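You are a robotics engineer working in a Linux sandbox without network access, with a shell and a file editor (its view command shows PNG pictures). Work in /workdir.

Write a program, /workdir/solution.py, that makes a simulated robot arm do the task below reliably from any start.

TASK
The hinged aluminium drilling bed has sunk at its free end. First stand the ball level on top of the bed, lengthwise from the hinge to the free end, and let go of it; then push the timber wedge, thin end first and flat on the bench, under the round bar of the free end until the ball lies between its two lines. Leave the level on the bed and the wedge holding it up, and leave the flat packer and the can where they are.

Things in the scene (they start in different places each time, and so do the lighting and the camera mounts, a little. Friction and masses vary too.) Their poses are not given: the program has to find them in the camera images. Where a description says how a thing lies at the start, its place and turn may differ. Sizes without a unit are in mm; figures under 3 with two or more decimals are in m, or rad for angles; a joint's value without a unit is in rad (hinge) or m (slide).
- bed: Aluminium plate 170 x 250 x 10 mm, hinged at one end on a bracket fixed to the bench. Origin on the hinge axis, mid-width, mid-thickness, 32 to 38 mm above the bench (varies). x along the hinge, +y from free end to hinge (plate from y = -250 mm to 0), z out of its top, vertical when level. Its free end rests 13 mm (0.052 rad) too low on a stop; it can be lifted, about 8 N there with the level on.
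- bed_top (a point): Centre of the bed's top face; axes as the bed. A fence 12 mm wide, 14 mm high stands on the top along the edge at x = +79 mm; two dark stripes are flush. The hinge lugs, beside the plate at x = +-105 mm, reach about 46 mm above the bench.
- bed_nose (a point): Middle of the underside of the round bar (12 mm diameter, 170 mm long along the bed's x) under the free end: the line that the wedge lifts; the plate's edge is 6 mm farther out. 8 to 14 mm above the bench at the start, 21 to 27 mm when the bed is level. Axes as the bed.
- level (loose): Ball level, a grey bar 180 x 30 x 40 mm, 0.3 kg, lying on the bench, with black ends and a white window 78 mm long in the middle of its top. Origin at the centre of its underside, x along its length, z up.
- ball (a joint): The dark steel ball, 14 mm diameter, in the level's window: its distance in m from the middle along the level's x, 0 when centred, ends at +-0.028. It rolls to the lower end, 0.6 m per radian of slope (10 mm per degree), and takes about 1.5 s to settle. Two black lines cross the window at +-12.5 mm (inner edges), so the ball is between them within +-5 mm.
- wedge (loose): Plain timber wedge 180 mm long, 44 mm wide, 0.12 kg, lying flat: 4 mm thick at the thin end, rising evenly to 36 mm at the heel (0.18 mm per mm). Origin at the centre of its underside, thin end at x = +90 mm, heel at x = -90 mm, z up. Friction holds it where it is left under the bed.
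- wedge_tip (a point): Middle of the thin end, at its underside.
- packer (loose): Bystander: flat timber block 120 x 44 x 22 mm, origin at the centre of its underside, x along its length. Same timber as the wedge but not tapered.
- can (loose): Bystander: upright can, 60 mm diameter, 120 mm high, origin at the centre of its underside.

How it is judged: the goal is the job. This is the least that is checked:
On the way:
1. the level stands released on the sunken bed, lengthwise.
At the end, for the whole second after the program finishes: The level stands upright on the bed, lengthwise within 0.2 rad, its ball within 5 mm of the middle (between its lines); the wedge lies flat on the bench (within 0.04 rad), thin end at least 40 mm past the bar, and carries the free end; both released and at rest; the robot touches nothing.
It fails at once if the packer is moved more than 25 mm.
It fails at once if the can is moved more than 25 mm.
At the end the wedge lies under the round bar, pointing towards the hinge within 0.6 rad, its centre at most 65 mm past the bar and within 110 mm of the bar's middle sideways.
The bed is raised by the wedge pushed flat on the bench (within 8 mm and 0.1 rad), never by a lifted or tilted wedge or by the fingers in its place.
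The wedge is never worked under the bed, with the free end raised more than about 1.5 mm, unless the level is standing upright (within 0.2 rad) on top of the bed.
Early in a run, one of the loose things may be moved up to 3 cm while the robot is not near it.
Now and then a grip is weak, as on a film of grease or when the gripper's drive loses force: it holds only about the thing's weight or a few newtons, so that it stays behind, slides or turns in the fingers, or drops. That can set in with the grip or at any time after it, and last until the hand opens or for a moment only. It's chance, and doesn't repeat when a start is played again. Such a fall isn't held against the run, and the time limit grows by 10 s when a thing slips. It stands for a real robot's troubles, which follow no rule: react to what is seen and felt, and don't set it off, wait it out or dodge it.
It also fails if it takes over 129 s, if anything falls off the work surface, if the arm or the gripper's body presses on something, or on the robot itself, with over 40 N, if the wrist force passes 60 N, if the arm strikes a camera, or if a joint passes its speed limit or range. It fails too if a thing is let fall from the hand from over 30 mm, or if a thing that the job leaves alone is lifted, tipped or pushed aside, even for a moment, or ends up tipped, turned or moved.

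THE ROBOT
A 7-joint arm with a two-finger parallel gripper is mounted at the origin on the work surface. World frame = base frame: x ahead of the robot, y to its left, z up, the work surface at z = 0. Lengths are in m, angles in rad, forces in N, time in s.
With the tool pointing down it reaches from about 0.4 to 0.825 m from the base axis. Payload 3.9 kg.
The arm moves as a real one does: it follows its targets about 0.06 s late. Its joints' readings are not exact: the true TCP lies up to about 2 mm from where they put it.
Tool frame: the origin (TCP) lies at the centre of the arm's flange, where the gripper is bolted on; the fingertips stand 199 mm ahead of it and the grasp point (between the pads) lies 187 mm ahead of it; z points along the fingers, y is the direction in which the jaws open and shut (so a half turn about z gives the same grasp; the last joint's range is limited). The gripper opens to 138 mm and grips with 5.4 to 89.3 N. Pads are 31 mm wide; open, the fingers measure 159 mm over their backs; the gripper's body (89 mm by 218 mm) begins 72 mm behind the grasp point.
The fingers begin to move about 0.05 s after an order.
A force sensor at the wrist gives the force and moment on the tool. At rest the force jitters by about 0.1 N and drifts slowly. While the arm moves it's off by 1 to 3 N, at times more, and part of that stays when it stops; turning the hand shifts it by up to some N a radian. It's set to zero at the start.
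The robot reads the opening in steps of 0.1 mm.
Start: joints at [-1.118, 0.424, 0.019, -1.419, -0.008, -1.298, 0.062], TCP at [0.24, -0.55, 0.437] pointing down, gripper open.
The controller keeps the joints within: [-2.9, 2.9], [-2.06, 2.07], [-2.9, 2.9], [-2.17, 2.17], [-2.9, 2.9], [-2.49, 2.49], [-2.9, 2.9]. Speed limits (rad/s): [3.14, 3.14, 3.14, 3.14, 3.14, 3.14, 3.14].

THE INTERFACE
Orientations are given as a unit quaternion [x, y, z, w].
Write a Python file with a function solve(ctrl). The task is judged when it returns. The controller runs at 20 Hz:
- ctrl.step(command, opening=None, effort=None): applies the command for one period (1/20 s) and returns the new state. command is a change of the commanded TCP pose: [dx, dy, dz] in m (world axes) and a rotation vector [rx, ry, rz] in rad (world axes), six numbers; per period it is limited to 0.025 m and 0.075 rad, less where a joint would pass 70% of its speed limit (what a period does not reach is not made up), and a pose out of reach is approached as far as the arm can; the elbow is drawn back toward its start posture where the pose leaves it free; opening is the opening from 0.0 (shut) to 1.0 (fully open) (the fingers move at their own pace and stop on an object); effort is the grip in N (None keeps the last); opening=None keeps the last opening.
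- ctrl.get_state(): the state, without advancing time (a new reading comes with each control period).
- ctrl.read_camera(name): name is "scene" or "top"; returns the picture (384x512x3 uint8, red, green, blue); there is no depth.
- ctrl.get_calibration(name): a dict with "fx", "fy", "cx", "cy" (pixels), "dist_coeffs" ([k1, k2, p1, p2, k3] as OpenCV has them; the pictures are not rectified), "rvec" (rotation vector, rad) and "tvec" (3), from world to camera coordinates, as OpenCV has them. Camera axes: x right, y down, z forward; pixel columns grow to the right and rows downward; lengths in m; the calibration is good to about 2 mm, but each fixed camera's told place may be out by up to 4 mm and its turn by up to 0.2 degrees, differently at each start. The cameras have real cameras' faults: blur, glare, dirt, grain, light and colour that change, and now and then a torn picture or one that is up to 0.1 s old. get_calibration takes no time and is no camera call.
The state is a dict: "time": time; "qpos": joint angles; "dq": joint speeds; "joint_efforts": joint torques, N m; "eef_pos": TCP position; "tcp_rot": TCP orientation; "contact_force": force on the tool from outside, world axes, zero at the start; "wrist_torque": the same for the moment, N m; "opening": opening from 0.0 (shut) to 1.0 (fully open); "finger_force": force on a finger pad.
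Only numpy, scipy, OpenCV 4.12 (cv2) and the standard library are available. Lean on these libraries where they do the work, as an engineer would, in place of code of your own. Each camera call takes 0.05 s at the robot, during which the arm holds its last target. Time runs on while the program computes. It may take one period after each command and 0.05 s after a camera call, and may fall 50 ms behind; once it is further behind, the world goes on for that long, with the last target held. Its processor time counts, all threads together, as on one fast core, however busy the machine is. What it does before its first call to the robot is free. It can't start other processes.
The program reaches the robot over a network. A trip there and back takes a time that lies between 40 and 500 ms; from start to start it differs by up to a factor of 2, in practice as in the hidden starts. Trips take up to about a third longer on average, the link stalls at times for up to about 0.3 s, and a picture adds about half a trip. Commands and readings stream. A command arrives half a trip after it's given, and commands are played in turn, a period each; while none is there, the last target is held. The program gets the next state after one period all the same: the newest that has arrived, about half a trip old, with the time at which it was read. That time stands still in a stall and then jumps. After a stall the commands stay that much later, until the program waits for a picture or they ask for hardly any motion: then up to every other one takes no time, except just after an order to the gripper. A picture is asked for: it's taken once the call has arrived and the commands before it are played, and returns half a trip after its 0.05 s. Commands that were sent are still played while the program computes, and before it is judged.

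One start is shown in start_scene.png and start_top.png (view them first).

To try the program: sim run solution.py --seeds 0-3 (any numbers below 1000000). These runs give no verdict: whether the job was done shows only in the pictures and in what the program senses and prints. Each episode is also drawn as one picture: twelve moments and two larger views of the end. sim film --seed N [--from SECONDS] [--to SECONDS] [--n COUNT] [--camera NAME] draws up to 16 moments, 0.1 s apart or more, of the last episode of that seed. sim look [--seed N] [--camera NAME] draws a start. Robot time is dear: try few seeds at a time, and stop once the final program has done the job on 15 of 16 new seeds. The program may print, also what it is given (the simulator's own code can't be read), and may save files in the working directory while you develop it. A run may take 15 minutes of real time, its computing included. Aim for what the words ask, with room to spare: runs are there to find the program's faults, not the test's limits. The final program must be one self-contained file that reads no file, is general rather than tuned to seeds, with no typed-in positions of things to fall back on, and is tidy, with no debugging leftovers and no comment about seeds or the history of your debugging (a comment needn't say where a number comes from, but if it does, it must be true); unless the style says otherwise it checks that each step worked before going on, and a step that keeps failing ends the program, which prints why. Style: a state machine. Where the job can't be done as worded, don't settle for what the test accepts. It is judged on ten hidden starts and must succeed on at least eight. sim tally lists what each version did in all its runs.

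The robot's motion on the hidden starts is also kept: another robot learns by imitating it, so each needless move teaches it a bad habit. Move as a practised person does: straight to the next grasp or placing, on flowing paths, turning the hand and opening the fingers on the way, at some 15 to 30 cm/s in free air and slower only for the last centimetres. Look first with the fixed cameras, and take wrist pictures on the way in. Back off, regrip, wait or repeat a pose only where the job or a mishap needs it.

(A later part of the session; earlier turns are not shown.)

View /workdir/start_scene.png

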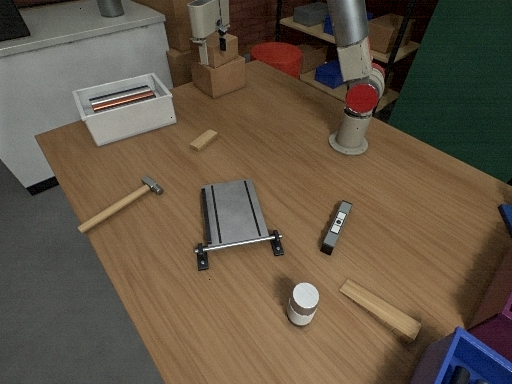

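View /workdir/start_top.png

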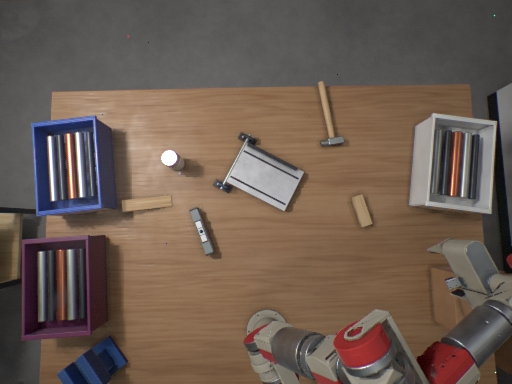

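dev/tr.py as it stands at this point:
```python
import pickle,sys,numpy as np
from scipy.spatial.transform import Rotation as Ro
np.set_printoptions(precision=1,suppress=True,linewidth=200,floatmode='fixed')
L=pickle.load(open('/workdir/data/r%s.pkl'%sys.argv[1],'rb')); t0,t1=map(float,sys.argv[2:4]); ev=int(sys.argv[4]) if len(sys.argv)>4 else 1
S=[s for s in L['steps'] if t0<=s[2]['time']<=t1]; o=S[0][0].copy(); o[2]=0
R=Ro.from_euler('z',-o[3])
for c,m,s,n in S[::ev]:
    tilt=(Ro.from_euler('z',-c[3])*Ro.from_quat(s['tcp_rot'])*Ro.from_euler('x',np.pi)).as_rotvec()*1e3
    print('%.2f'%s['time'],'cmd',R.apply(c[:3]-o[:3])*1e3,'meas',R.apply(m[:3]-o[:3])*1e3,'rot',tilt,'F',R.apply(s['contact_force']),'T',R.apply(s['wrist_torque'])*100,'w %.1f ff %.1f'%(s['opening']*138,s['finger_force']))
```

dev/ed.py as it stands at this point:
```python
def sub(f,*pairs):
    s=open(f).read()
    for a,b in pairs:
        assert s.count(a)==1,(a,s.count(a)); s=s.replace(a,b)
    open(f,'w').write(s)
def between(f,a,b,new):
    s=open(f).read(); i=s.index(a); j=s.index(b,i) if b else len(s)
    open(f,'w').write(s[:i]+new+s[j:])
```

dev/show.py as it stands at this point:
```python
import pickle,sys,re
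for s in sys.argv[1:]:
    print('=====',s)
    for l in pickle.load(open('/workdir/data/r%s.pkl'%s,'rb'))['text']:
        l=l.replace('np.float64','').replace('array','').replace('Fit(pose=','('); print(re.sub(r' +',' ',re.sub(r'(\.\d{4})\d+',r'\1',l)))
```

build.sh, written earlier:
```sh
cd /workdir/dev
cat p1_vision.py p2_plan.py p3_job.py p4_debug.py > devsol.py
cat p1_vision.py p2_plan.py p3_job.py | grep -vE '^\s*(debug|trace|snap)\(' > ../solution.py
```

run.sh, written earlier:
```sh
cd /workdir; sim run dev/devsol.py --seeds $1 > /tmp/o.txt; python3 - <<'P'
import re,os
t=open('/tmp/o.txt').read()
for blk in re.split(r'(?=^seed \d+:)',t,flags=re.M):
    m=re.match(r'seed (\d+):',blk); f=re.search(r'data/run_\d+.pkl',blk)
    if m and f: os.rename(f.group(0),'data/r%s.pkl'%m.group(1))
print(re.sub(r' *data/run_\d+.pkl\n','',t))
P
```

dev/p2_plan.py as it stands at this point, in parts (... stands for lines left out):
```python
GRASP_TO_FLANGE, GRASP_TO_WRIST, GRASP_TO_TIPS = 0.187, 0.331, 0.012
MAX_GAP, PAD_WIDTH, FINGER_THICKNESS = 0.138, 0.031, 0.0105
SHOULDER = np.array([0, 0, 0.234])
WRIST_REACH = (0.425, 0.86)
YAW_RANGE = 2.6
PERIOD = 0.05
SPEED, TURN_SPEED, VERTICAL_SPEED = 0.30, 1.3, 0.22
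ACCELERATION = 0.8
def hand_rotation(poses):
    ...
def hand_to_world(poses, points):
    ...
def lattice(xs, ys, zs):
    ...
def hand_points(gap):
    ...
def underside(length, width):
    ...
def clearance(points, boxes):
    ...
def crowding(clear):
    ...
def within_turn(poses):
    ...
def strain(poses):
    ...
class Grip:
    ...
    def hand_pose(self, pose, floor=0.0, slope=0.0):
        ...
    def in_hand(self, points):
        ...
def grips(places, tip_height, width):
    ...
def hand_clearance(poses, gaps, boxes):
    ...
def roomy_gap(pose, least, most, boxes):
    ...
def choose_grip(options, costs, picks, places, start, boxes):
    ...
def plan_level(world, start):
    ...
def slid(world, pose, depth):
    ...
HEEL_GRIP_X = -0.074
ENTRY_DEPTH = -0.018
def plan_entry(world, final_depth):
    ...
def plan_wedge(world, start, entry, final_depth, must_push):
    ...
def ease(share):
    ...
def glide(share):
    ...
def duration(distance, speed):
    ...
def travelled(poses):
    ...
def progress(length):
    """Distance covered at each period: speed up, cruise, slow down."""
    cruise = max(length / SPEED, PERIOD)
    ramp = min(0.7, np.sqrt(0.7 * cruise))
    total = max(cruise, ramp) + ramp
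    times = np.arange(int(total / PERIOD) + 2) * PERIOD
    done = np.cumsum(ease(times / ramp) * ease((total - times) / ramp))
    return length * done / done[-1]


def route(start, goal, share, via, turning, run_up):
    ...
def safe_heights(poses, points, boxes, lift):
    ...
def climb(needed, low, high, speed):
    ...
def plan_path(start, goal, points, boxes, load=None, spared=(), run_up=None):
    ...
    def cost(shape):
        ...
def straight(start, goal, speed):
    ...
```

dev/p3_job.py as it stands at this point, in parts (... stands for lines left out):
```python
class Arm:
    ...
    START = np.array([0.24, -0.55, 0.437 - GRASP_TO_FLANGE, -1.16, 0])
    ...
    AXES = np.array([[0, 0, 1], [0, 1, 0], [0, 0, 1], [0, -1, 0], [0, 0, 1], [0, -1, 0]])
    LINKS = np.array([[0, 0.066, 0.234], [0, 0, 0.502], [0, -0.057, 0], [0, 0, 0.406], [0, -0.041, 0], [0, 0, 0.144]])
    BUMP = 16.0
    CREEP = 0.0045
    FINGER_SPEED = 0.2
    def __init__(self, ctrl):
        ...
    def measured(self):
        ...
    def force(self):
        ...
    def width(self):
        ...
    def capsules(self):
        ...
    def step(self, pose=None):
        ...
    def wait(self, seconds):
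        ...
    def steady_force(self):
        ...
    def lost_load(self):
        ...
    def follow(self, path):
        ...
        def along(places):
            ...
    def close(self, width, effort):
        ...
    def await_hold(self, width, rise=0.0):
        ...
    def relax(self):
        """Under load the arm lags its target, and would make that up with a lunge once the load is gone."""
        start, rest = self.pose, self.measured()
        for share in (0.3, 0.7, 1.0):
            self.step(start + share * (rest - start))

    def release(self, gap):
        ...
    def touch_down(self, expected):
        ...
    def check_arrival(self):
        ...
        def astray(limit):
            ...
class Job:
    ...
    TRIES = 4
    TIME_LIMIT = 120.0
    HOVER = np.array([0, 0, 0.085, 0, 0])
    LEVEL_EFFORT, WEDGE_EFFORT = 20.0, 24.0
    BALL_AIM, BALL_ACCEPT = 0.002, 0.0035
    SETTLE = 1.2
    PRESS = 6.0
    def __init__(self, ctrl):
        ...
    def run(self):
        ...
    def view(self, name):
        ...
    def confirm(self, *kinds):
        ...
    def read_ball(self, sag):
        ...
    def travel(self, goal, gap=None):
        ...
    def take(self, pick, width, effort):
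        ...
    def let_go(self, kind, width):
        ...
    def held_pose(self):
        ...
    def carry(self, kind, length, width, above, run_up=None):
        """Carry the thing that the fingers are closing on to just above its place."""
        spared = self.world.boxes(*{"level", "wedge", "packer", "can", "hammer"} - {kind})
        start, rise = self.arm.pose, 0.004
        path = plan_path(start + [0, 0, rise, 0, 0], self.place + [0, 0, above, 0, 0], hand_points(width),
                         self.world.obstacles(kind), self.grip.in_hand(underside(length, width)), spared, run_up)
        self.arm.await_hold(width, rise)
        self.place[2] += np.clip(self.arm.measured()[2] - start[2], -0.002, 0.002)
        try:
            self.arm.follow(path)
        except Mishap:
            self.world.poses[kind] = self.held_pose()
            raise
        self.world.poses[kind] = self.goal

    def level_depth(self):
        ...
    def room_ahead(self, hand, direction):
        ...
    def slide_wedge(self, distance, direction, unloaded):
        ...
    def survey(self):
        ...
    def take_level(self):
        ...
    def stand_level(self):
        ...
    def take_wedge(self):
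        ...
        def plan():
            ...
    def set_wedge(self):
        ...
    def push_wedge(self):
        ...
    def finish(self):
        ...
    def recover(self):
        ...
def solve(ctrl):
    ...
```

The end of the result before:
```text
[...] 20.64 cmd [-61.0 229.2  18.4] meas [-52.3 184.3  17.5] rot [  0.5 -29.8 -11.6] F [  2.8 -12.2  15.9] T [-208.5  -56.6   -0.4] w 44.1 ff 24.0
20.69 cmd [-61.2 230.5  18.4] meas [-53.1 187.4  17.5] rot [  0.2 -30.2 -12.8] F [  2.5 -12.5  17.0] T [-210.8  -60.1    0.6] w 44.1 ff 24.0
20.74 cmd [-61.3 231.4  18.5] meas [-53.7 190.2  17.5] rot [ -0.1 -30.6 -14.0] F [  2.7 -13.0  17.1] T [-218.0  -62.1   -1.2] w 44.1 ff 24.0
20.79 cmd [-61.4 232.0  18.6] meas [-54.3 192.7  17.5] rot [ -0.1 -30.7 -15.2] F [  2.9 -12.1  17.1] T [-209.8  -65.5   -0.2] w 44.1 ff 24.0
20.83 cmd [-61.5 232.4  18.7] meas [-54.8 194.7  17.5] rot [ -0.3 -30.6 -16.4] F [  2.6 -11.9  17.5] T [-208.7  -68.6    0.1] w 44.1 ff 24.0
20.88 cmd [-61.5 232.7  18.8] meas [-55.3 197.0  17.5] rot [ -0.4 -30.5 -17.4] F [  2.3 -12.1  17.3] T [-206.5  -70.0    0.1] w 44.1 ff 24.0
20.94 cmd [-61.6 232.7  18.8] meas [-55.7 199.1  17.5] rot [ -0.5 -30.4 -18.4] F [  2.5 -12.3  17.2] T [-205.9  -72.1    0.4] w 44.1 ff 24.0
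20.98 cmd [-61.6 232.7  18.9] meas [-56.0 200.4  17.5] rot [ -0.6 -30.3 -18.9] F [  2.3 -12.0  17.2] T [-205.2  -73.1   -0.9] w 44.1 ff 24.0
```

```bash
cd /workdir/dev && python3 tr.py 7 25.2 29 1 | cut -c1-150; python3 tr.py 9 3.5 7.5 1 | cut -c1-130
```

```text
25.36 cmd [ 0.0  0.0 19.3] meas [17.2  0.4 17.6] rot [ -2.4 -28.0 -10.8] F [10.5  0.0 10.9] T [  45.5 -201.3   -5.0] w 44.1 ff 24.0
25.40 cmd [ 9.8  0.2 18.3] meas [17.2  0.4 17.6] rot [ -2.3 -28.0  -4.7] F [10.5  0.1 10.9] T [  44.3 -202.0   -5.9] w 44.1 ff 24.0
25.45 cmd [17.2  0.4 17.6] meas [17.2  0.4 17.6] rot [ -2.3 -28.0  -0.0] F [10.5 -0.0 11.0] T [  45.3 -200.3   -5.3] w 44.1 ff 24.0
25.51 cmd [17.2  0.4 17.6] meas [17.2  0.4 17.6] rot [ -2.3 -28.0  -0.0] F [10.5  0.0 11.0] T [  44.3 -201.9   -5.1] w 44.1 ff 24.0
25.55 cmd [17.2  0.4 17.6] meas [17.2  0.4 17.6] rot [ -2.3 -28.0  -0.0] F [10.6 -0.0 10.9] T [  44.3 -201.8   -6.2] w 44.1 ff 24.0
25.61 cmd [17.2  0.4 17.6] meas [17.3  0.4 17.6] rot [ -2.4 -28.1   0.0] F [ 8.1 -0.7 11.5] T [  28.9 -148.6   -9.4] w 44.1 ff 24.0
25.65 cmd [17.2  0.4 17.6] meas [17.3  0.4 17.6] rot [ -2.5 -28.0   0.0] F [ 3.2 -2.1 12.0] T [  0.5 -50.9  -8.9] w 44.1 ff 24.0
25.69 cmd [17.7  0.4 17.8] meas [17.3  0.6 17.6] rot [ -2.8 -28.4   1.8] F [ 2.4 -2.9 13.7] T [-16.7 -36.5 -13.6] w 44.1 ff 24.0
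25.76 cmd [19.3  0.5 18.9] meas [17.4  0.7 17.5] rot [ -2.4 -26.2   4.2] F [-1.3 -2.8 15.5] T [-15.5  29.2  -2.0] w 44.1 ff 24.0
25.81 cmd [22.5  0.5 21.8] meas [17.3  1.6 14.8] rot [  1.5 -25.8   4.8] F [ 0.6  0.8 -3.6] T [ 6.1 -0.8  1.0] w 50.0 ff 0.0
25.85 cmd [27.3  0.6 26.5] meas [17.7  0.3 14.5] rot [ -0.8 -26.2   3.5] F [ 0.4 -0.1 -4.2] T [-1.7  1.9 -0.3] w 58.9 ff 0.0
25.90 cmd [33.3  0.6 33.0] meas [18.3 -0.7 16.0] rot [ -3.6 -27.5   2.4] F [0.6 0.1 0.0] T [ 1.8  0.6 -1.3] w 71.4 ff 0.0
25.96 cmd [39.8  0.5 41.2] meas [17.8  0.9 14.2] rot [  1.1 -26.1   1.4] F [-0.6  4.1 -7.0] T [45.6 16.6 -0.3] w 80.4 ff 0.0
26.00 cmd [46.0  0.4 50.5] meas [18.2 -0.2 15.3] rot [ -2.1 -27.1   1.1] F [ 0.2  0.0 -1.7] T [-1.8  6.0 -0.9] w 82.5 ff 0.0
26.06 cmd [51.0  0.2 60.4] meas [18.6 -0.8 15.3] rot [ -4.1 -27.9   1.4] F [ 0.5  0.2 -2.2] T [ 2.2  3.7 -0.4] w 83.6 ff 0.0
26.09 cmd [54.6  0.1 70.3] meas [18.7 -1.0 15.1] rot [ -4.8 -27.8   2.8] F [ 0.0  0.3 -3.7] T [-2.4  8.7  0.1] w 83.7 ff 0.0
26.13 cmd [56.5  0.0 79.5] meas [19.1 -1.1 17.3] rot [ -4.1 -27.7   6.9] F [ 0.6  1.3 -4.0] T [ 5.1  4.3 -0.0] w 83.9 ff 0.0
26.19 cmd [57.2 -0.0 87.6] meas [21.4 -2.0 23.8] rot [ -4.8 -26.0  12.9] F [-4.7 -0.2 -2.9] T [-3.0 52.4  0.3] w 84.0 ff 0.0
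26.25 cmd [57.2 -0.0 94.0] meas [31.7 -3.3 32.4] rot [ -7.2 -28.4  10.1] F [ 1.0  0.4 -2.8] T [ 1.3  5.2 -1.4] w 84.0 ff 0.0
26.30 cmd [57.2 -0.0 98.6] meas [41.5 -4.8 41.1] rot [-10.1 -29.5   5.5] F [ 0.8 -1.0 -2.4] T [-1.7  6.0 -0.6] w 84.0 ff 0.0
26.33 cmd [ 57.2  -0.0 101.3] meas [47.9 -5.6 47.6] rot [-12.4 -30.0   1.6] F [ 0.2 -1.2 -0.8] T [-3.8  3.2 -1.0] w 84.0 ff 0.0
26.40 cmd [ 57.2  -0.0 102.4] meas [60.3 -5.9 61.5] rot [-12.9 -33.0  -7.9] F [ 2.4 -0.3 -1.0] T [  2.5 -15.5   0.1] w 84.0 ff 0.0
26.45 cmd [ 57.2  -0.0 102.4] meas [66.1 -5.8 72.0] rot [-11.8 -35.8 -11.8] F [ 2.5 -0.0 -1.2] T [ -1.6 -15.1  -0.2] w 84.0 ff 0.0
26.51 cmd [ 57.2  -0.0 102.4] meas [67.5 -5.8 82.5] rot [-11.3 -35.3 -11.9] F [ 2.5  0.6 -0.9] T [  0.1 -15.4  -0.6] w 84.0 ff 0.0
26.54 cmd [ 57.2  -0.0 102.4] meas [65.9 -5.6 87.3] rot [-11.3 -33.3  -9.7] F [ 2.5  1.1 -0.9] T [  0.1 -12.0  -0.3] w 84.0 ff 0.0
26.58 cmd [ 57.2  -0.0 102.4] meas [63.6 -5.1 92.4] rot [ -9.7 -32.2  -6.3] F [ 0.9  0.4 -0.6] T [1.9 1.5 1.3] w 84.0 ff 0.0
3.52 cmd [  0.0   0.0 168.4] meas [ 33.3 -89.1 202.9] rot [   3.2   -7.7 -126.9] F [ 0.2 -1.2 -1.6] T [ 2.7 -1.6 -0.2] w 114.9 ff 
3.56 cmd [ -6.1  13.0 163.6] meas [ 30.7 -79.9 200.0] rot [   3.2   -7.9 -133.0] F [ 0.3 -0.3 -2.6] T [ 2.1 -1.8  0.4] w 107.5 ff 
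3.63 cmd [-12.4  25.9 159.0] meas [ 24.2 -59.4 193.0] rot [   3.3   -8.1 -123.4] F [ 0.1 -0.2 -1.1] T [ 2.4 -1.2 -0.3] w 101.6 ff 
3.67 cmd [-18.9  38.8 154.4] meas [ 20.2 -48.1 189.1] rot [   3.3   -8.1 -126.2] F [-0.0 -0.6 -1.5] T [ 1.1 -2.8  0.2] w 100.7 ff 
3.73 cmd [-25.6  51.5 149.9] meas [ 14.2 -32.5 183.5] rot [   3.4   -8.1 -122.7] F [ 0.6 -1.3 -2.5] T [ 2.7 -1.8 -0.2] w 100.1 ff 
3.77 cmd [-32.5  64.2 145.6] meas [ 10.6 -23.6 180.3] rot [   3.4   -8.0 -128.3] F [ 0.6 -0.5 -2.4] T [ 1.7 -1.9 -0.4] w 100.1 ff 
3.83 cmd [-39.6  76.7 141.5] meas [  4.0  -8.2 174.7] rot [   3.4   -8.0 -124.6] F [-0.2 -0.2 -2.1] T [ 3.0 -1.6  0.7] w 100.0 ff 
3.87 cmd [-46.9  89.1 137.5] meas [ -0.9   2.7 170.7] rot [   3.4   -7.9 -126.9] F [ 0.5 -0.6 -0.5] T [ 2.0 -1.1  0.8] w 100.0 ff 
3.93 cmd [-54.5 101.4 133.7] meas [ -9.1  20.0 164.4] rot [   3.5   -7.9 -119.9] F [ 0.3  0.3 -1.4] T [ 2.3 -0.6 -0.2] w 100.0 ff 
3.98 cmd [-62.3 113.6 130.2] meas [-15.4  32.9 159.8] rot [   3.5   -7.8 -119.0] F [ 0.4  0.5 -1.5] T [ 1.7 -0.9 -0.8] w 100.0 ff 
4.03 cmd [-70.3 125.6 126.8] meas [-21.9  45.7 155.3] rot [   3.5   -7.7 -118.0] F [-0.1  0.1 -1.3] T [ 2.4 -0.5  0.4] w 100.0 ff 
4.08 cmd [-78.7 137.4 123.7] meas [-28.7  58.5 151.0] rot [   3.6   -7.7 -116.9] F [ 0.1  0.5 -2.3] T [ 2.8 -1.0 -0.0] w 100.0 ff 
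4.12 cmd [-87.2 148.9 120.9] meas [-34.5  69.0 147.4] rot [   3.6   -7.6 -118.7] F [ 0.4 -0.2 -1.3] T [ 2.0 -0.4  0.6] w 100.0 ff 
4.18 cmd [-95.8 159.8 118.3] meas [-42.8  83.6 142.7] rot [   3.6   -7.5 -114.0] F [-0.1  1.1 -1.2] T [ 2.1 -2.0 -0.7] w 100.0 ff 
4.23 cmd [-104.2  169.8  116.0] meas [-50.2  96.0 138.8] rot [   3.6   -7.5 -111.2] F [ 0.7  1.0 -1.2] T [ 5.0 -3.2  0.0] w 100.0 
4.28 cmd [-112.0  178.7  114.0] meas [-56.9 105.8 135.5] rot [   3.0   -6.7 -110.1] F [-0.3  0.5 -2.2] T [ 5.2 -2.3 -0.4] w 100.0 
4.33 cmd [-119.3  186.5  112.2] meas [-65.6 116.9 131.3] rot [   1.6   -5.0 -104.6] F [-0.4  0.6 -1.3] T [ 4.4 -2.0  0.6] w 100.0 
4.38 cmd [-125.7  193.0  110.6] meas [-76.1 129.2 126.6] rot [ -0.5  -2.6 -94.7] F [ 0.1  1.1 -1.3] T [ 5.6 -2.7  0.2] w 100.0 ff 
4.42 cmd [-131.1  198.3  109.4] meas [-84.1 137.5 123.4] rot [ -2.8  -0.1 -89.1] F [-0.4  0.8 -2.7] T [ 2.2  1.2 -1.0] w 100.0 ff 
4.48 cmd [-135.5  202.5  108.3] meas [-94.7 149.2 119.9] rot [ -5.4   2.3 -76.5] F [-0.7  0.6 -1.8] T [0.7 2.3 0.2] w 100.0 ff 0.0
4.52 cmd [-138.9  205.5  107.5] meas [-100.2  156.2  118.3] rot [ -5.3   2.1 -70.9] F [-0.5  0.5 -1.3] T [ 3.5  0.4 -0.1] w 100.0 
4.58 cmd [-141.2  207.6  106.9] meas [-110.9  170.2  115.4] rot [ -2.8  -0.1 -53.5] F [-0.3  1.8 -2.1] T [15.1 -5.5 -0.5] w 100.0 
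4.62 cmd [-142.7  208.9  106.5] meas [-117.9  177.8  113.9] rot [ -2.7  -0.4 -42.6] F [-0.1  1.3 -1.6] T [11.3 -1.7 -0.4] w 100.0 
4.67 cmd [-143.4  209.6  106.2] meas [-125.0  184.5  112.5] rot [ -2.9  -0.1 -30.4] F [-0.4  0.5 -1.9] T [ 5.1  0.1 -0.6] w 100.0 
4.73 cmd [-143.7  209.8  106.1] meas [-135.1  193.9  110.6] rot [ -1.4   0.8 -12.9] F [-1.0  0.9 -2.1] T [13.7 13.9 -1.3] w 100.0 
4.78 cmd [-143.7  209.8  106.0] meas [-139.9  198.4  109.5] rot [-1.9  0.4 -3.9] F [ 0.5  0.2 -1.7] T [ 6.4 -2.5 -0.3] w 100.0 ff 
4.83 cmd [-143.7  209.8  106.0] meas [-144.3  202.2  108.6] rot [-1.6  1.0  3.0] F [-1.2  0.7 -1.7] T [ 6.9 10.4  0.4] w 100.0 ff 
6.04 cmd [-143.7  209.8  105.9] meas [-142.3  208.4  106.1] rot [-0.2  0.1 -4.5] F [-0.1  0.1 -1.6] T [ 2.0 -0.9 -0.1] w 100.0 ff 
6.11 cmd [-144.2  210.0  105.1] meas [-142.3  208.4  106.1] rot [-0.1  0.1 -3.9] F [-0.1  0.0 -1.5] T [ 2.1 -0.9  0.6] w 100.0 ff 
6.16 cmd [-146.0  210.7  102.7] meas [-142.4  208.4  106.1] rot [-0.1  0.1 -2.0] F [-0.2  0.1 -1.7] T [ 2.3 -0.9 -0.4] w 100.0 ff 
6.22 cmd [-149.2  211.9   98.4] meas [-142.4  208.4  106.2] rot [-0.4  0.4  1.1] F [-0.3  0.0 -1.8] T [ 0.6  0.9 -1.4] w 100.0 ff 
6.27 cmd [-153.6  213.5   92.2] meas [-142.2  208.8  106.4] rot [ 0.0 -0.1  5.3] F [ 0.1  0.2 -1.4] T [ 2.4 -2.8 -0.2] w 100.0 ff 
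6.29 cmd [-158.2  215.2   84.3] meas [-142.2  208.9  106.5] rot [ 0.2 -0.1  9.8] F [-0.0  0.2 -1.6] T [ 2.4 -1.9 -0.6] w 100.0 ff 
6.38 cmd [-162.0  216.5   75.0] meas [-142.4  209.4  106.3] rot [ 1.4  0.3 13.8] F [-0.1  0.2 -1.5] T [ 3.9 -0.3 -0.8] w 100.0 ff 
6.42 cmd [-164.4  217.3   65.0] meas [-142.5  209.6  105.7] rot [ 1.8 -0.2 15.3] F [-0.2 -0.2 -1.1] T [ 1.4 -1.1 -0.4] w 100.0 ff 
6.46 cmd [-165.4  217.6   54.9] meas [-142.8  209.9  104.5] rot [ 0.8 -0.5 15.2] F [ 2.0 -0.6 -0.9] T [ -3.8 -17.0   1.1] w 100.0 
6.53 cmd [-165.5  217.7   45.4] meas [-146.7  212.9  100.6] rot [ 1.6 -0.7 10.4] F [ 1.0  0.1 -0.9] T [-7.4 -7.0 -1.0] w 100.0 ff 
6.58 cmd [-165.5  217.7   37.0] meas [-150.8  218.1   95.1] rot [ 9.3 -3.9  6.0] F [-0.2  0.9  0.0] T [ 3.4 -3.3 -1.7] w 100.0 ff 
6.62 cmd [-165.5  217.7   30.2] meas [-156.2  221.4   88.2] rot [11.8 -3.4  3.9] F [-0.4  1.0 -3.3] T [ 1.8 -3.4 -0.8] w 100.0 ff 
6.67 cmd [-165.5  217.7   25.4] meas [-162.0  222.3   82.5] rot [ 9.3 -1.0  5.9] F [-1.3  0.7  1.9] T [ 1.6  5.8 -0.2] w 100.0 ff 
6.72 cmd [-165.5  217.7   22.4] meas [-166.2  223.3   74.7] rot [ 7.4 -0.6  8.3] F [ 0.6  0.0 -0.5] T [ 3.2 -5.8  0.1] w 100.0 ff 
6.78 cmd [-165.5  217.7   21.2] meas [-173.0  225.0   62.4] rot [ 6.8  4.0 14.7] F [-1.7 -1.1 -1.5] T [-8.6 13.2 -0.5] w 100.0 ff 
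6.82 cmd [-165.5  217.7   21.0] meas [-175.1  227.1   54.0] rot [10.5  3.9 18.3] F [-3.6  1.9 -1.4] T [10.5 32.8  0.4] w 100.0 ff 
6.87 cmd [-165.5  217.7   21.0] meas [-173.5  228.4   44.7] rot [14.1  0.4 16.9] F [ 1.0  1.6 -2.8] T [ 16.6 -10.9  -0.5] w 100.0 
6.92 cmd [-165.5  217.7   21.0] meas [-172.3  227.4   35.5] rot [12.7  1.0 13.8] F [-0.0  0.0 -1.7] T [ 0.9 -3.1 -0.9] w 100.0 ff 
6.97 cmd [-165.5  217.7   21.0] meas [-171.6  226.2   30.2] rot [10.7  2.2 11.2] F [-0.7  0.2 -2.3] T [0.3 2.5 0.5] w 100.0 ff 0.0
7.03 cmd [-165.5  217.7   21.0] meas [-170.2  224.7   25.1] rot [8.7 1.8 7.8] F [-0.2  0.0 -3.0] T [ 2.2 -1.1 -1.6] w 100.0 ff 0.0
7.06 cmd [-165.5  217.7   21.0] meas [-169.3  223.8   23.4] rot [7.3 1.1 7.4] F [-0.1  0.1 -2.4] T [ 1.5  1.1 -0.4] w 100.0 ff 0.0
7.12 cmd [-165.5  217.7   21.0] meas [-167.6  222.0   22.0] rot [ 5.0 -0.3  6.1] F [ 0.1 -0.2 -2.2] T [ 0.3 -0.0  0.4] w 100.0 ff 
7.17 cmd [-165.5  217.7   21.0] meas [-166.6  221.0   21.9] rot [ 4.3 -0.9  4.0] F [ 0.2 -0.3 -1.6] T [ 1.2 -1.5 -1.2] w 98.0 ff 0
7.21 cmd [-165.5  217.7   21.0] meas [-166.1  220.4   21.9] rot [ 3.9 -1.1  2.7] F [ 0.4  0.0 -1.4] T [ 2.3 -2.5 -0.6] w 92.5 ff 0
7.27 cmd [-165.5  217.7   21.0] meas [-165.6  219.3   21.8] rot [ 2.9 -1.0  0.9] F [-0.0 -0.1 -1.9] T [ 1.0 -1.1  0.1] w 79.0 ff 0
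7.33 cmd [-165.5  217.7   21.0] meas [-165.3  218.4   21.7] rot [ 2.0 -0.8 -0.2] F [ 0.3 -0.1 -1.4] T [ 1.8 -4.4 -0.2] w 63.8 ff 0
7.38 cmd [-165.5  217.7   21.0] meas [-165.5  217.8   21.5] rot [ 1.1 -0.3 -0.2] F [ 0.2 -0.2 -1.5] T [ 1.3 -1.1 -0.8] w 50.4 ff 0
7.41 cmd [-165.5  217.7   21.6] meas [-165.7  217.5   21.4] rot [ 0.7  0.0 -0.2] F [-0.1  0.0 -1.5] T [ 2.9 -0.4 -0.5] w 41.4 ff 0
7.47 cmd [-165.5  217.7   22.1] meas [-166.0  215.9   21.2] rot [-2.6  1.7  0.3] F [ 0.2  0.1 -2.5] T [ 3.4 -1.2 -0.4] w 30.0 ff 2
```

```bash
cd /workdir/dev && python3 - <<'P'
from ed import *
sub('p2_plan.py',("ramp = min(0.7, np.sqrt(0.7 * cruise))","ramp = 0.7 * min(1, cruise / 0.7) ** 0.2"))
sub('p3_job.py',("""        start, rest = self.pose, self.measured()
""","""        start, rest = self.pose, self.measured()
        rest[2] = max(rest[2], start[2])
"""),("- start[2], -0.002, 0.002)","- start[2], -0.001, 0.002)"))
P
cat > p5_fault.py <<'P'

class Proxy:
    """Dev only: mimics a weak grip by opening the fingers a little, and hides that from the program."""
    def __init__(s, ctrl):
        s.c = ctrl; s.n = 0; s.t = None; s.done = False; s.mask = 0; s.w = None
    def __getattr__(s, k): return getattr(s.c, k)
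    def fake(s, st):
        if s.mask > 0 and st['opening'] * MAX_GAP > s.w - 0.001:
            st = dict(st); st['opening'] = s.w / MAX_GAP; st['finger_force'] = JOB[0].arm.effort
        return st
    def get_state(s): return s.fake(s.c.get_state())
    def step(s, cmd, opening=None, effort=None):
        state, after, steps, extra = FAULT
        names = [l.split()[-1] for l in LOG['text'] if 'STATE' in l]
        arm = JOB[0].arm
        if not s.done and names and names[-1] == state and arm.held_width:
            s.n += 1; s.w = arm.held_width
            if s.n > after: s.t = steps; s.done = True; debug('FAULT', arm.pose)
        s.mask -= 1
        if s.t and opening == 0:
            s.t -= 1; s.mask = 14; opening = (s.w + extra) / MAX_GAP
        elif opening != 0: s.t = None; s.mask = 0
        return s.fake(s.c.step(cmd, opening=opening, effort=effort))
_solve = solve
def solve(ctrl): _solve(Proxy(ctrl))
P
cat > fault.sh <<'P'
cd /workdir; (cat dev/devsol.py; echo "FAULT = $2"; cat dev/p5_fault.py) > dev/faultsol.py
sed 's#dev/devsol.py#dev/faultsol.py#' dev/run.sh > /tmp/runf.sh; sh /tmp/runf.sh $1
P
sh build.sh; sh fault.sh 10 "('stand_level',0,22,0.002)"; sh fault.sh 11 "('stand_level',22,8,0.006)"; python3 show.py 10 11 | grep -vE 'track|sync|ball scene'
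```

```text
seed 10: ran (44.62 s, 0.87 s of it while the program computed)
  peaks (forces smoothed over 0.04 s; joint_speed as a share of its limit): {'wrist_N': 14.13, 'joint_speed': 0.49}
  printed:
    stand_level: the load slipped out of the fingers; trying again.
    take_level: the level is not where it was; trying again.
    Done: the ball is +0.3 mm from the middle.
seed 10 drawn, picture: /workdir/pics/film_51_10.png
1 run

seed 11: stopped at 10.23 s: the force at the wrist passed 60 N (10.23 s, 0.41 s of it while the program computed)
  peaks (forces smoothed over 0.04 s; joint_speed as a share of its limit): {'wrist_N': 60.0, 'joint_speed': 0.25}
  printed:
    stand_level: the load slipped out of the fingers; trying again.
seed 11 drawn, picture: /workdir/pics/film_52_11.png
1 run

===== 10
0.00 STATE survey
0.68 poses {'bed': ([0.6389, 0.0653, 1.1229]), 'level': ([0.4964, 0.2377, 2.1486]), 'can': ([0.5985, 0.336 , 1.0996]), 'hammer': ([ 0.6651, -0.2737, 0.4051]), 'wedge': ([ 0.4535, 0.3872, -0.0039]), 'packer': ([ 0.4474, -0.3805, 2.6937])}
0.68 STATE take_level
0.68 grip Grip(x=(-0.03), z=(0.0231), flip=3.1415, pitch=(0.15), gap=0.07) clear 0.0174 [0.] [0.]
0.68 path (0.4, None, None) top 0.2500 n 70 0 0
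4.88 grip Grip(x=(-0.03), z=(0.0231), flip=3.1415, pitch=(0.15), gap=0.07) clear 0.0174 [0.] [0.]
4.88 path (None, None, None) top 0.1082 n 18 0 0
5.91 STATE stand_level
5.91 path (None, None, None) top 0.0908 n 44 3 4
6.48 closed 0.0301 21.7445 0.0023 0.0006
6.48 FAULT [ 0.5127 0.2125 0.0255 -0.993 0.15 ]
8.34 STATE recover
9.64 STATE take_level
9.64 grip Grip(x=(0.06), z=(0.0231), flip=3.1415, pitch=(-0.15), gap=0.054) clear 0.0036 [0.] [0.]
9.64 path (None, None, None) top 0.1461 n 31 4 0
12.17 STATE survey
12.17 path (0.45, None, None) top 0.2500 n 71 0 0
16.60 poses {'bed': ([0.6389, 0.0653, 1.1229]), 'level': ([0.4933, 0.2371, 2.1641]), 'can': ([0.5987, 0.3358, 0.9425]), 'hammer': ([ 0.665 , -0.2743, 0.409 ]), 'wedge': ([0.4398, 0.3976, 0. ]), 'packer': ([ 0.4471, -0.3804, 2.6859])}
16.60 STATE take_level
16.60 grip Grip(x=(-0.03), z=(0.0231), flip=3.1415, pitch=(0.15), gap=0.07) clear 0.0169 [0.] [0.]
16.60 path (0.4, None, None) top 0.2500 n 70 0 0
20.91 path (None, None, None) top 0.1082 n 18 0 0
21.92 STATE stand_level
21.92 path (None, None, None) top 0.0907 n 44 3 4
22.47 closed 0.0301 19.9381 0.0014 0.0008
25.30 touch 2.2883 -1.4864 0.5849 -3.8045
25.52 STATE take_wedge
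25.52 entry [-0.119 0. 0. ] 0.0603
25.52 grip Grip(x=-0.074, z=(0.0180), flip=0, pitch=(0.0), gap=0.0839) clear 0.0861 [0.] [0.]
25.52 home 0.0121 0.0603
25.52 path (0.54, None, None) top 0.1198 n 74 15 0
29.77 path (None, None, None) top 0.1030 n 18 0 0
30.72 STATE set_wedge
30.72 path (0.4, (0.45, 1), None) top 0.1160 n 73 3 5
31.16 closed 0.0449 24.4594 0.0011 0.0007
35.13 STATE push_wedge
39.16 pushed 0.1384 ball -0.0042 slip -0.0097 [-2.6603 -7.1279 4.3243] -3.0146 [ -6.9272 -12.533 -0.4649 -18.7732 15.8829]
41.18 pushed 0.0089 ball 0.0005 slip -0.0112 [-2.6996 -6.6496 4.3262] -3.0146 [ -6.9318 -12.5136 -0.5586 -17.6812 15.9828]
41.18 STATE finish
41.48 path (None, None, None) top 0.1044 n 22 0 0
===== 11
0.00 STATE survey
1.01 poses {'bed': ([0.5959, 0.0003, 1.0801]), 'level': ([0.4227, 0.0679, 0.64 ]), 'can': ([0.6537, 0.3161, 0.1571]), 'hammer': ([ 0.7115, -0.248 , 0.1726]), 'wedge': ([0.5219, 0.3453, 3.9791]), 'packer': ([ 0.4377, -0.4205, 0.2349])}
1.01 STATE take_level
1.01 grip Grip(x=(0.0), z=(0.0209), flip=0, pitch=(0.0), gap=0.07) clear 0.0470 [0.] [0.]
1.01 path (None, None, None) top 0.2500 n 70 0 0
6.00 grip Grip(x=(0.0), z=(0.0209), flip=0, pitch=(0.0), gap=0.07) clear 0.0368 [0.] [0.]
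6.00 path (None, None, None) top 0.1060 n 19 0 0
7.12 STATE stand_level
7.12 path (None, None, None) top 0.0876 n 39 3 7
7.82 closed 0.0302 20.0525 0.0023 0.0006
8.92 FAULT [ 0.5643 0.0143 0.0876 0.9934 -0.0418]
9.86 STATE recover
```

```bash
cd /workdir; sim film --seed 11 --from 8.4 --to 10.2 --n 16; cd dev; python3 tr.py 11 8.4 10.3 2>&1 | tail -40; ls ../data/run_* 
```

```bash
cd /workdir/dev; python3 tr.py 10 6.3 9.7 2 | cut -c1-170
```

```text
picture: /workdir/pics/part_3_11.png
8.42 cmd [ 0.0  0.0 84.7] meas [-22.2  23.9  23.2] rot [  5.9  10.4 -71.2] F [ 0.5 -0.2 -6.0] T [-0.9 -6.6 -0.2] w 30.2 ff 19.8
8.47 cmd [ 5.6 -7.0 86.9] meas [-22.9  24.2  26.7] rot [  7.2  12.4 -94.2] F [ 0.4  0.2 -6.6] T [ 4.3 -0.8  0.4] w 30.2 ff 19.8
8.52 cmd [ 11.8 -15.1  87.6] meas [-23.1  23.9  32.6] rot [   8.1   13.8 -119.4] F [-0.2 -0.4 -6.5] T [ 4.0  0.3 -0.2] w 30.2 ff 19.8
8.54 cmd [ 18.5 -24.0  87.6] meas [-23.0  23.7  36.2] rot [   8.5   14.0 -146.8] F [-0.6 -0.5 -5.9] T [ 2.1 -0.5 -1.3] w 30.2 ff 19.8
8.61 cmd [ 25.5 -33.6  87.6] meas [-21.9  22.6  47.0] rot [   8.9   13.8 -171.3] F [-1.2 -0.1 -4.7] T [4.5 5.1 0.4] w 30.2 ff 19.8
8.66 cmd [ 32.7 -43.7  87.6] meas [-19.8  21.1  55.8] rot [   8.7   12.3 -194.7] F [-0.1  0.2 -3.6] T [ 3.2  5.1 -0.7] w 30.2 ff 19.8
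8.72 cmd [ 39.8 -54.0  87.6] meas [-16.5  17.6  65.9] rot [   7.9    9.5 -215.2] F [ 0.4  1.8 -4.1] T [16.2 -4.0 -1.4] w 30.2 ff 19.8
8.76 cmd [ 46.7 -64.3  87.6] meas [-14.3  13.4  72.3] rot [   6.7    7.9 -237.2] F [-0.5  0.9 -3.1] T [ 7.1  3.5 -0.4] w 30.2 ff 19.8
8.82 cmd [ 53.2 -74.2  87.6] meas [-10.1   7.0  79.4] rot [   5.9    5.5 -249.4] F [-1.1  0.1 -2.6] T [ 4.4  8.0 -0.3] w 30.2 ff 19.8
8.87 cmd [ 59.0 -83.5  87.6] meas [-5.0  0.9 84.2] rot [   4.8    1.3 -257.1] F [ 0.3  0.0 -3.8] T [13.3  2.1 -0.1] w 30.2 ff 19.8
8.92 cmd [ 64.3 -91.9  87.6] meas [ 1.2 -6.5 88.0] rot [   2.4   -4.3 -258.9] F [-1.3  0.5 -1.2] T [10.0  7.3 -1.3] w 30.2 ff 19.8
8.97 cmd [ 68.8 -99.4  87.6] meas [  8.2 -14.8  89.0] rot [   1.1   -9.4 -255.2] F [ 0.3  0.2 -4.6] T [ 2.8 -6.0 -0.1] w 30.0 ff 20.0
9.00 cmd [  72.5 -105.9   87.6] meas [ 12.5 -20.4  89.2] rot [   1.6  -11.7 -255.4] F [ 0.6 -0.3 -4.2] T [ 4.6 -1.6  0.6] w 30.0 ff 20.0
9.05 cmd [  75.6 -111.1   87.6] meas [ 19.1 -29.2  89.1] rot [   2.9  -15.0 -241.7] F [-1.1  0.9 -3.9] T [ 5.5  4.9 -0.3] w 30.0 ff 20.0
9.12 cmd [  78.0 -115.3   87.6] meas [ 28.8 -42.4  89.0] rot [   3.4  -20.5 -212.7] F [-1.0 -0.6 -4.5] T [ 3.5  1.4 -0.7] w 30.0 ff 20.0
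9.17 cmd [  79.7 -118.3   87.6] meas [ 36.0 -52.8  89.0] rot [   3.0  -24.5 -189.8] F [ 0.2 -1.0 -4.3] T [-0.7 -0.6 -0.4] w 30.0 ff 20.0
9.22 cmd [  80.8 -120.3   87.6] meas [ 44.0 -65.0  89.0] rot [   2.7  -28.9 -159.7] F [ 0.1 -1.4 -3.7] T [-4.7 -1.0 -0.4] w 30.0 ff 20.0
9.28 cmd [  81.5 -121.5   87.5] meas [ 50.3 -74.9  89.0] rot [   2.5  -32.6 -134.0] F [ 0.3 -0.3 -4.4] T [-4.3 -0.5 -0.7] w 30.0 ff 20.0
9.30 cmd [  81.7 -122.0   86.8] meas [ 53.3 -79.7  88.9] rot [   2.3  -34.6 -121.8] F [ 0.6  0.4 -4.6] T [-3.9 -0.9 -0.2] w 30.0 ff 20.0
9.37 cmd [  81.8 -122.1   84.7] meas [ 60.7 -92.1  88.9] rot [  0.2 -40.5 -89.4] F [ 0.5  0.2 -4.1] T [-1.2 -1.3  1.4] w 30.0 ff 20.0
9.42 cmd [  81.8 -122.1   81.2] meas [  65.5 -101.1   89.4] rot [ -2.5 -44.7 -69.6] F [ 1.2 -0.4 -1.1] T [-1.9 -1.1 -0.8] w 30.0 ff 20.0
9.47 cmd [  81.8 -122.1   76.8] meas [  68.8 -109.1   89.9] rot [ -4.2 -47.8 -53.8] F [ 1.9 -1.3 -2.1] T [-8.7 -9.7 -1.2] w 30.0 ff 20.0
9.52 cmd [  81.8 -122.1   71.8] meas [  70.2 -115.6   89.8] rot [ -3.4 -49.2 -42.7] F [ 1.4 -0.7 -2.1] T [-2.8 -3.1  0.3] w 30.0 ff 20.0
9.57 cmd [  81.8 -122.1   67.1] meas [  70.5 -121.3   89.7] rot [ -4.0 -48.1 -34.3] F [-0.1 -1.9 -1.8] T [-15.7   4.8  -0.9] w 30.0 ff 20.0
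9.62 cmd [  81.8 -122.1   63.2] meas [  71.1 -125.0   89.8] rot [ -3.8 -47.3 -27.6] F [-0.3 -0.8 -1.0] T [-7.4  7.1 -0.8] w 30.0 ff 20.0
9.62 cmd [  81.8 -122.1   60.6] meas [  71.1 -125.0   89.8] rot [ -3.8 -47.3 -27.6] F [-0.3 -0.8 -1.0] T [-7.4  7.1 -0.8] w 30.0 ff 20.0
9.67 cmd [  81.8 -122.1   59.4] meas [  72.3 -127.0   89.5] rot [ -3.8 -47.4 -21.6] F [ 0.4 -1.4 -1.5] T [-9.6  4.1 -0.4] w 30.0 ff 20.0
9.74 cmd [  81.8 -122.1   59.2] meas [  75.2 -126.8   88.7] rot [ -2.9 -48.9 -12.9] F [ 0.4 -0.0 -0.8] T [-4.5  1.6 -0.9] w 30.0 ff 20.0
9.82 cmd [  81.8 -122.1   59.0] meas [  76.9 -123.2   86.6] rot [  5.1 -46.5  -3.2] F [-4.4  2.1  9.4] T [29.9 75.3  1.6] w 28.5 ff 1.8
9.86 cmd [  81.8 -122.1   58.8] meas [  76.5 -120.7   86.3] rot [  9.8 -44.4   1.2] F [-9.1  8.5 30.8] T [211.9 162.0  11.1] w 19.2 ff 15.8
9.92 cmd [  81.8 -122.1   58.8] meas [  78.6 -123.6   86.4] rot [ -0.4 -42.8  -3.8] F [-9.9  5.7 50.3] T [212.0 115.9  -0.6] w 9.0 ff 25.7
9.96 cmd [  81.8 -122.1   58.8] meas [  80.1 -125.7   86.4] rot [ -6.9 -40.6   2.7] F [-13.7   7.7  58.9] T [232.0 241.1   6.2] w 8.6 ff 30.1
10.01 cmd [  81.8 -122.1   58.8] meas [  82.3 -128.4   86.5] rot [-15.1 -45.6   2.0] F [-10.5   8.8  55.8] T [240.5 191.9   9.3] w 3.5 ff 28.7
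ls: cannot access '../data/run_*': No such file or directory
```

```text
6.34 cmd [ 0.0  0.0 23.8] meas [ 1.4  1.0 23.9] rot [  3.6 149.1  -2.1] F [ 0.2  0.1 -1.1] T [  2.2 -20.0  -0.9] w 64.1 ff 0.0
6.43 cmd [ 0.0  0.0 24.9] meas [ 0.7  0.4 23.7] rot [  2.8 149.3  -1.3] F [-0.1 -0.5 -1.4] T [ -1.0 -17.8  -0.4] w 42.6 ff 0.0
6.54 cmd [ 0.0  0.0 27.2] meas [ 0.5  0.4 23.8] rot [  3.3 148.9  -1.5] F [0.5 0.7 0.3] T [ 12.0 -24.2  -4.1] w 30.0 ff 20.0
6.64 cmd [ 0.0  0.0 28.8] meas [ 0.5  0.4 23.8] rot [  3.8 148.8  -1.4] F [0.5 1.6 3.5] T [ 26.4 -13.8  -7.1] w 30.0 ff 20.0
6.74 cmd [ 0.1  0.0 37.1] meas [ 0.2 -0.6 23.8] rot [  1.6 149.4  -0.6] F [0.5 1.5 3.8] T [ 35.3 -14.0  -9.0] w 30.0 ff 20.0
6.84 cmd [ 1.8  0.4 52.1] meas [-0.1 -2.0 23.8] rot [ -2.2 150.6   8.2] F [0.7 1.7 3.2] T [ 51.5 -14.8  -9.5] w 30.0 ff 20.0
6.93 cmd [ 6.4  1.2 69.4] meas [-0.6 -4.0 23.8] rot [-10.2 152.4  32.6] F [ 0.4  0.4 -0.9] T [ 14.1 -20.7  -3.0] w 30.0 ff 20.0
7.04 cmd [14.8  2.8 83.2] meas [-0.8 -4.7 24.8] rot [-17.2 153.0  77.2] F [ 0.3  0.3 -2.1] T [  4.4 -20.7   0.1] w 30.0 ff 20.0
7.13 cmd [27.3  4.8 89.9] meas [-1.7 -4.4 31.1] rot [-23.7 154.6 142.8] F [ 0.1 -0.5 -3.4] T [ -1.3 -18.5   1.5] w 30.0 ff 20.0
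7.22 cmd [43.5  6.9 90.8] meas [-2.3 -2.1 45.7] rot [-25.9 154.8 224.8] F [ 1.3 -0.8 -2.2] T [ -6.3 -20.3   1.9] w 30.0 ff 20.0
7.34 cmd [62.2  8.7 90.8] meas [-1.7  1.3 66.8] rot [-28.0 156.0 302.2] F [-0.2 -0.4 -0.6] T [  2.4 -14.6  -0.9] w 30.0 ff 20.0
7.43 cmd [81.8 10.0 90.8] meas [ 0.2  4.4 80.6] rot [-32.0 159.3 370.4] F [-4.2  0.1 -0.8] T [ 5.6 22.6  1.5] w 30.0 ff 20.0
7.54 cmd [101.5  10.5  90.8] meas [18.6  6.4 89.1] rot [-31.8 158.4 394.6] F [ 0.5 -0.5 -0.2] T [ -1.4 -22.9   0.5] w 30.0 ff 20.0
7.63 cmd [121.3  10.4  90.8] meas [35.0  7.7 93.0] rot [-31.3 161.5 413.6] F [ 0.6 -0.6 -0.2] T [ -6.2 -19.2   1.2] w 30.0 ff 20.0
7.74 cmd [141.2   9.6  90.8] meas [54.3  9.9 94.4] rot [-31.8 167.1 409.7] F [ 0.9 -1.0 -0.2] T [ -7.9 -17.9  -0.4] w 30.0 ff 20.0
7.83 cmd [160.5   8.1  90.8] meas [70.2 11.0 94.6] rot [-34.5 171.4 421.3] F [-0.3  0.1 -0.7] T [ -7.1 -18.8  -0.0] w 30.0 ff 20.0
7.94 cmd [177.4   6.3  90.8] meas [93.8 12.1 94.8] rot [-32.0 177.7 387.4] F [ 0.8 -0.9 -0.4] T [-10.1 -19.7  -0.0] w 30.0 ff 20.0
8.03 cmd [190.6   4.5  90.8] meas [110.2  12.3  94.8] rot [-31.5 182.2 369.2] F [ 1.1 -0.2 -2.2] T [-12.1 -18.5   0.1] w 28.9 ff 0.0
8.14 cmd [199.2   3.2  90.7] meas [133.3  11.6  94.8] rot [-26.3 188.7 297.1] F [-1.4  0.7 -1.7] T [-14.6 -19.4  -1.0] w 5.5 ff 0.0
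8.23 cmd [202.9   2.6  89.8] meas [151.1  10.2  94.7] rot [-21.5 193.4 229.3] F [-0.9 -0.3 -0.9] T [-15.1 -17.7  -2.1] w 0.8 ff 0.0
8.34 cmd [203.9   2.4  88.9] meas [170.5   6.6  94.7] rot [-17.3 197.4 143.2] F [ 0.2  0.4 -0.7] T [-17.2 -18.4  -0.7] w 0.4 ff 0.0
8.43 cmd [203.9   2.4  88.9] meas [185.7   2.5  94.5] rot [-13.8 199.7  78.5] F [-0.1 -0.0 -1.2] T [-18.8 -11.8  -0.3] w 0.4 ff 0.0
8.54 cmd [203.9   2.4  88.9] meas [198.5   0.1  94.2] rot [ -4.5 196.8  33.1] F [ 1.6 -0.6 -1.4] T [-25.1 -27.1  -2.5] w 0.4 ff 0.0
8.64 cmd [203.9   2.4  88.9] meas [200.6   1.8  92.4] rot [ -3.8 204.1   8.4] F [-0.1 -0.5 -0.8] T [-22.7 -14.6  -1.2] w 0.4 ff 0.0
8.73 cmd [203.9   2.4  88.9] meas [202.3   2.2  91.0] rot [ -2.6 205.4  -2.8] F [-0.4  0.4 -1.7] T [-19.3 -10.9  -0.1] w 0.4 ff 0.0
8.84 cmd [203.9   2.4  88.9] meas [204.6   1.9  90.6] rot [  0.3 203.5  -4.7] F [ 0.2 -0.3 -1.6] T [-22.2 -16.2  -1.9] w 0.4 ff 0.0
8.94 cmd [204.4   2.1  90.1] meas [204.6   2.7  90.4] rot [  0.8 203.2   0.5] F [-0.2 -0.0 -1.4] T [-19.4 -10.3  -0.8] w 0.4 ff 0.0
9.04 cmd [204.6   1.9  90.6] meas [204.4   3.4  90.1] rot [  1.1 203.1   3.7] F [-0.0  0.3 -1.4] T [-21.5 -11.9  -0.8] w 0.4 ff 0.0
9.14 cmd [204.6   1.9  90.6] meas [204.6   3.9  89.9] rot [  1.6 202.9   4.4] F [ 0.1  0.3 -1.2] T [-22.6 -11.1  -1.7] w 0.4 ff 0.0
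9.23 cmd [204.6   1.9  90.6] meas [204.9   4.2  89.8] rot [  1.9 202.9   4.5] F [ 0.4  0.2 -1.3] T [-20.5 -12.4   0.9] w 0.4 ff 0.0
9.34 cmd [204.6   1.9  90.6] meas [204.5   3.1  88.8] rot [ -0.9 202.5   1.9] F [ 0.3 -0.1 -1.8] T [-22.9 -10.9  -0.0] w 0.4 ff 0.0
9.43 cmd [204.6   1.9  92.6] meas [204.5   1.9  87.9] rot [ -3.0 201.7  -0.1] F [ 0.3 -0.0 -1.4] T [-22.9 -12.5  -1.3] w 4.8 ff 0.0
9.53 cmd [204.6   1.9  98.0] meas [204.4   1.0  87.7] rot [ -4.5 201.2  -0.8] F [-0.1  0.0 -1.8] T [-24.9 -13.0   0.2] w 27.8 ff 0.0
9.64 cmd [204.6   1.9 100.0] meas [204.5   1.3  88.9] rot [ -2.6 202.1  -0.7] F [-0.1  0.4 -1.5] T [-21.5 -13.1  -1.2] w 54.0 ff 0.0
```

View /workdir/pics/part_3_11.png

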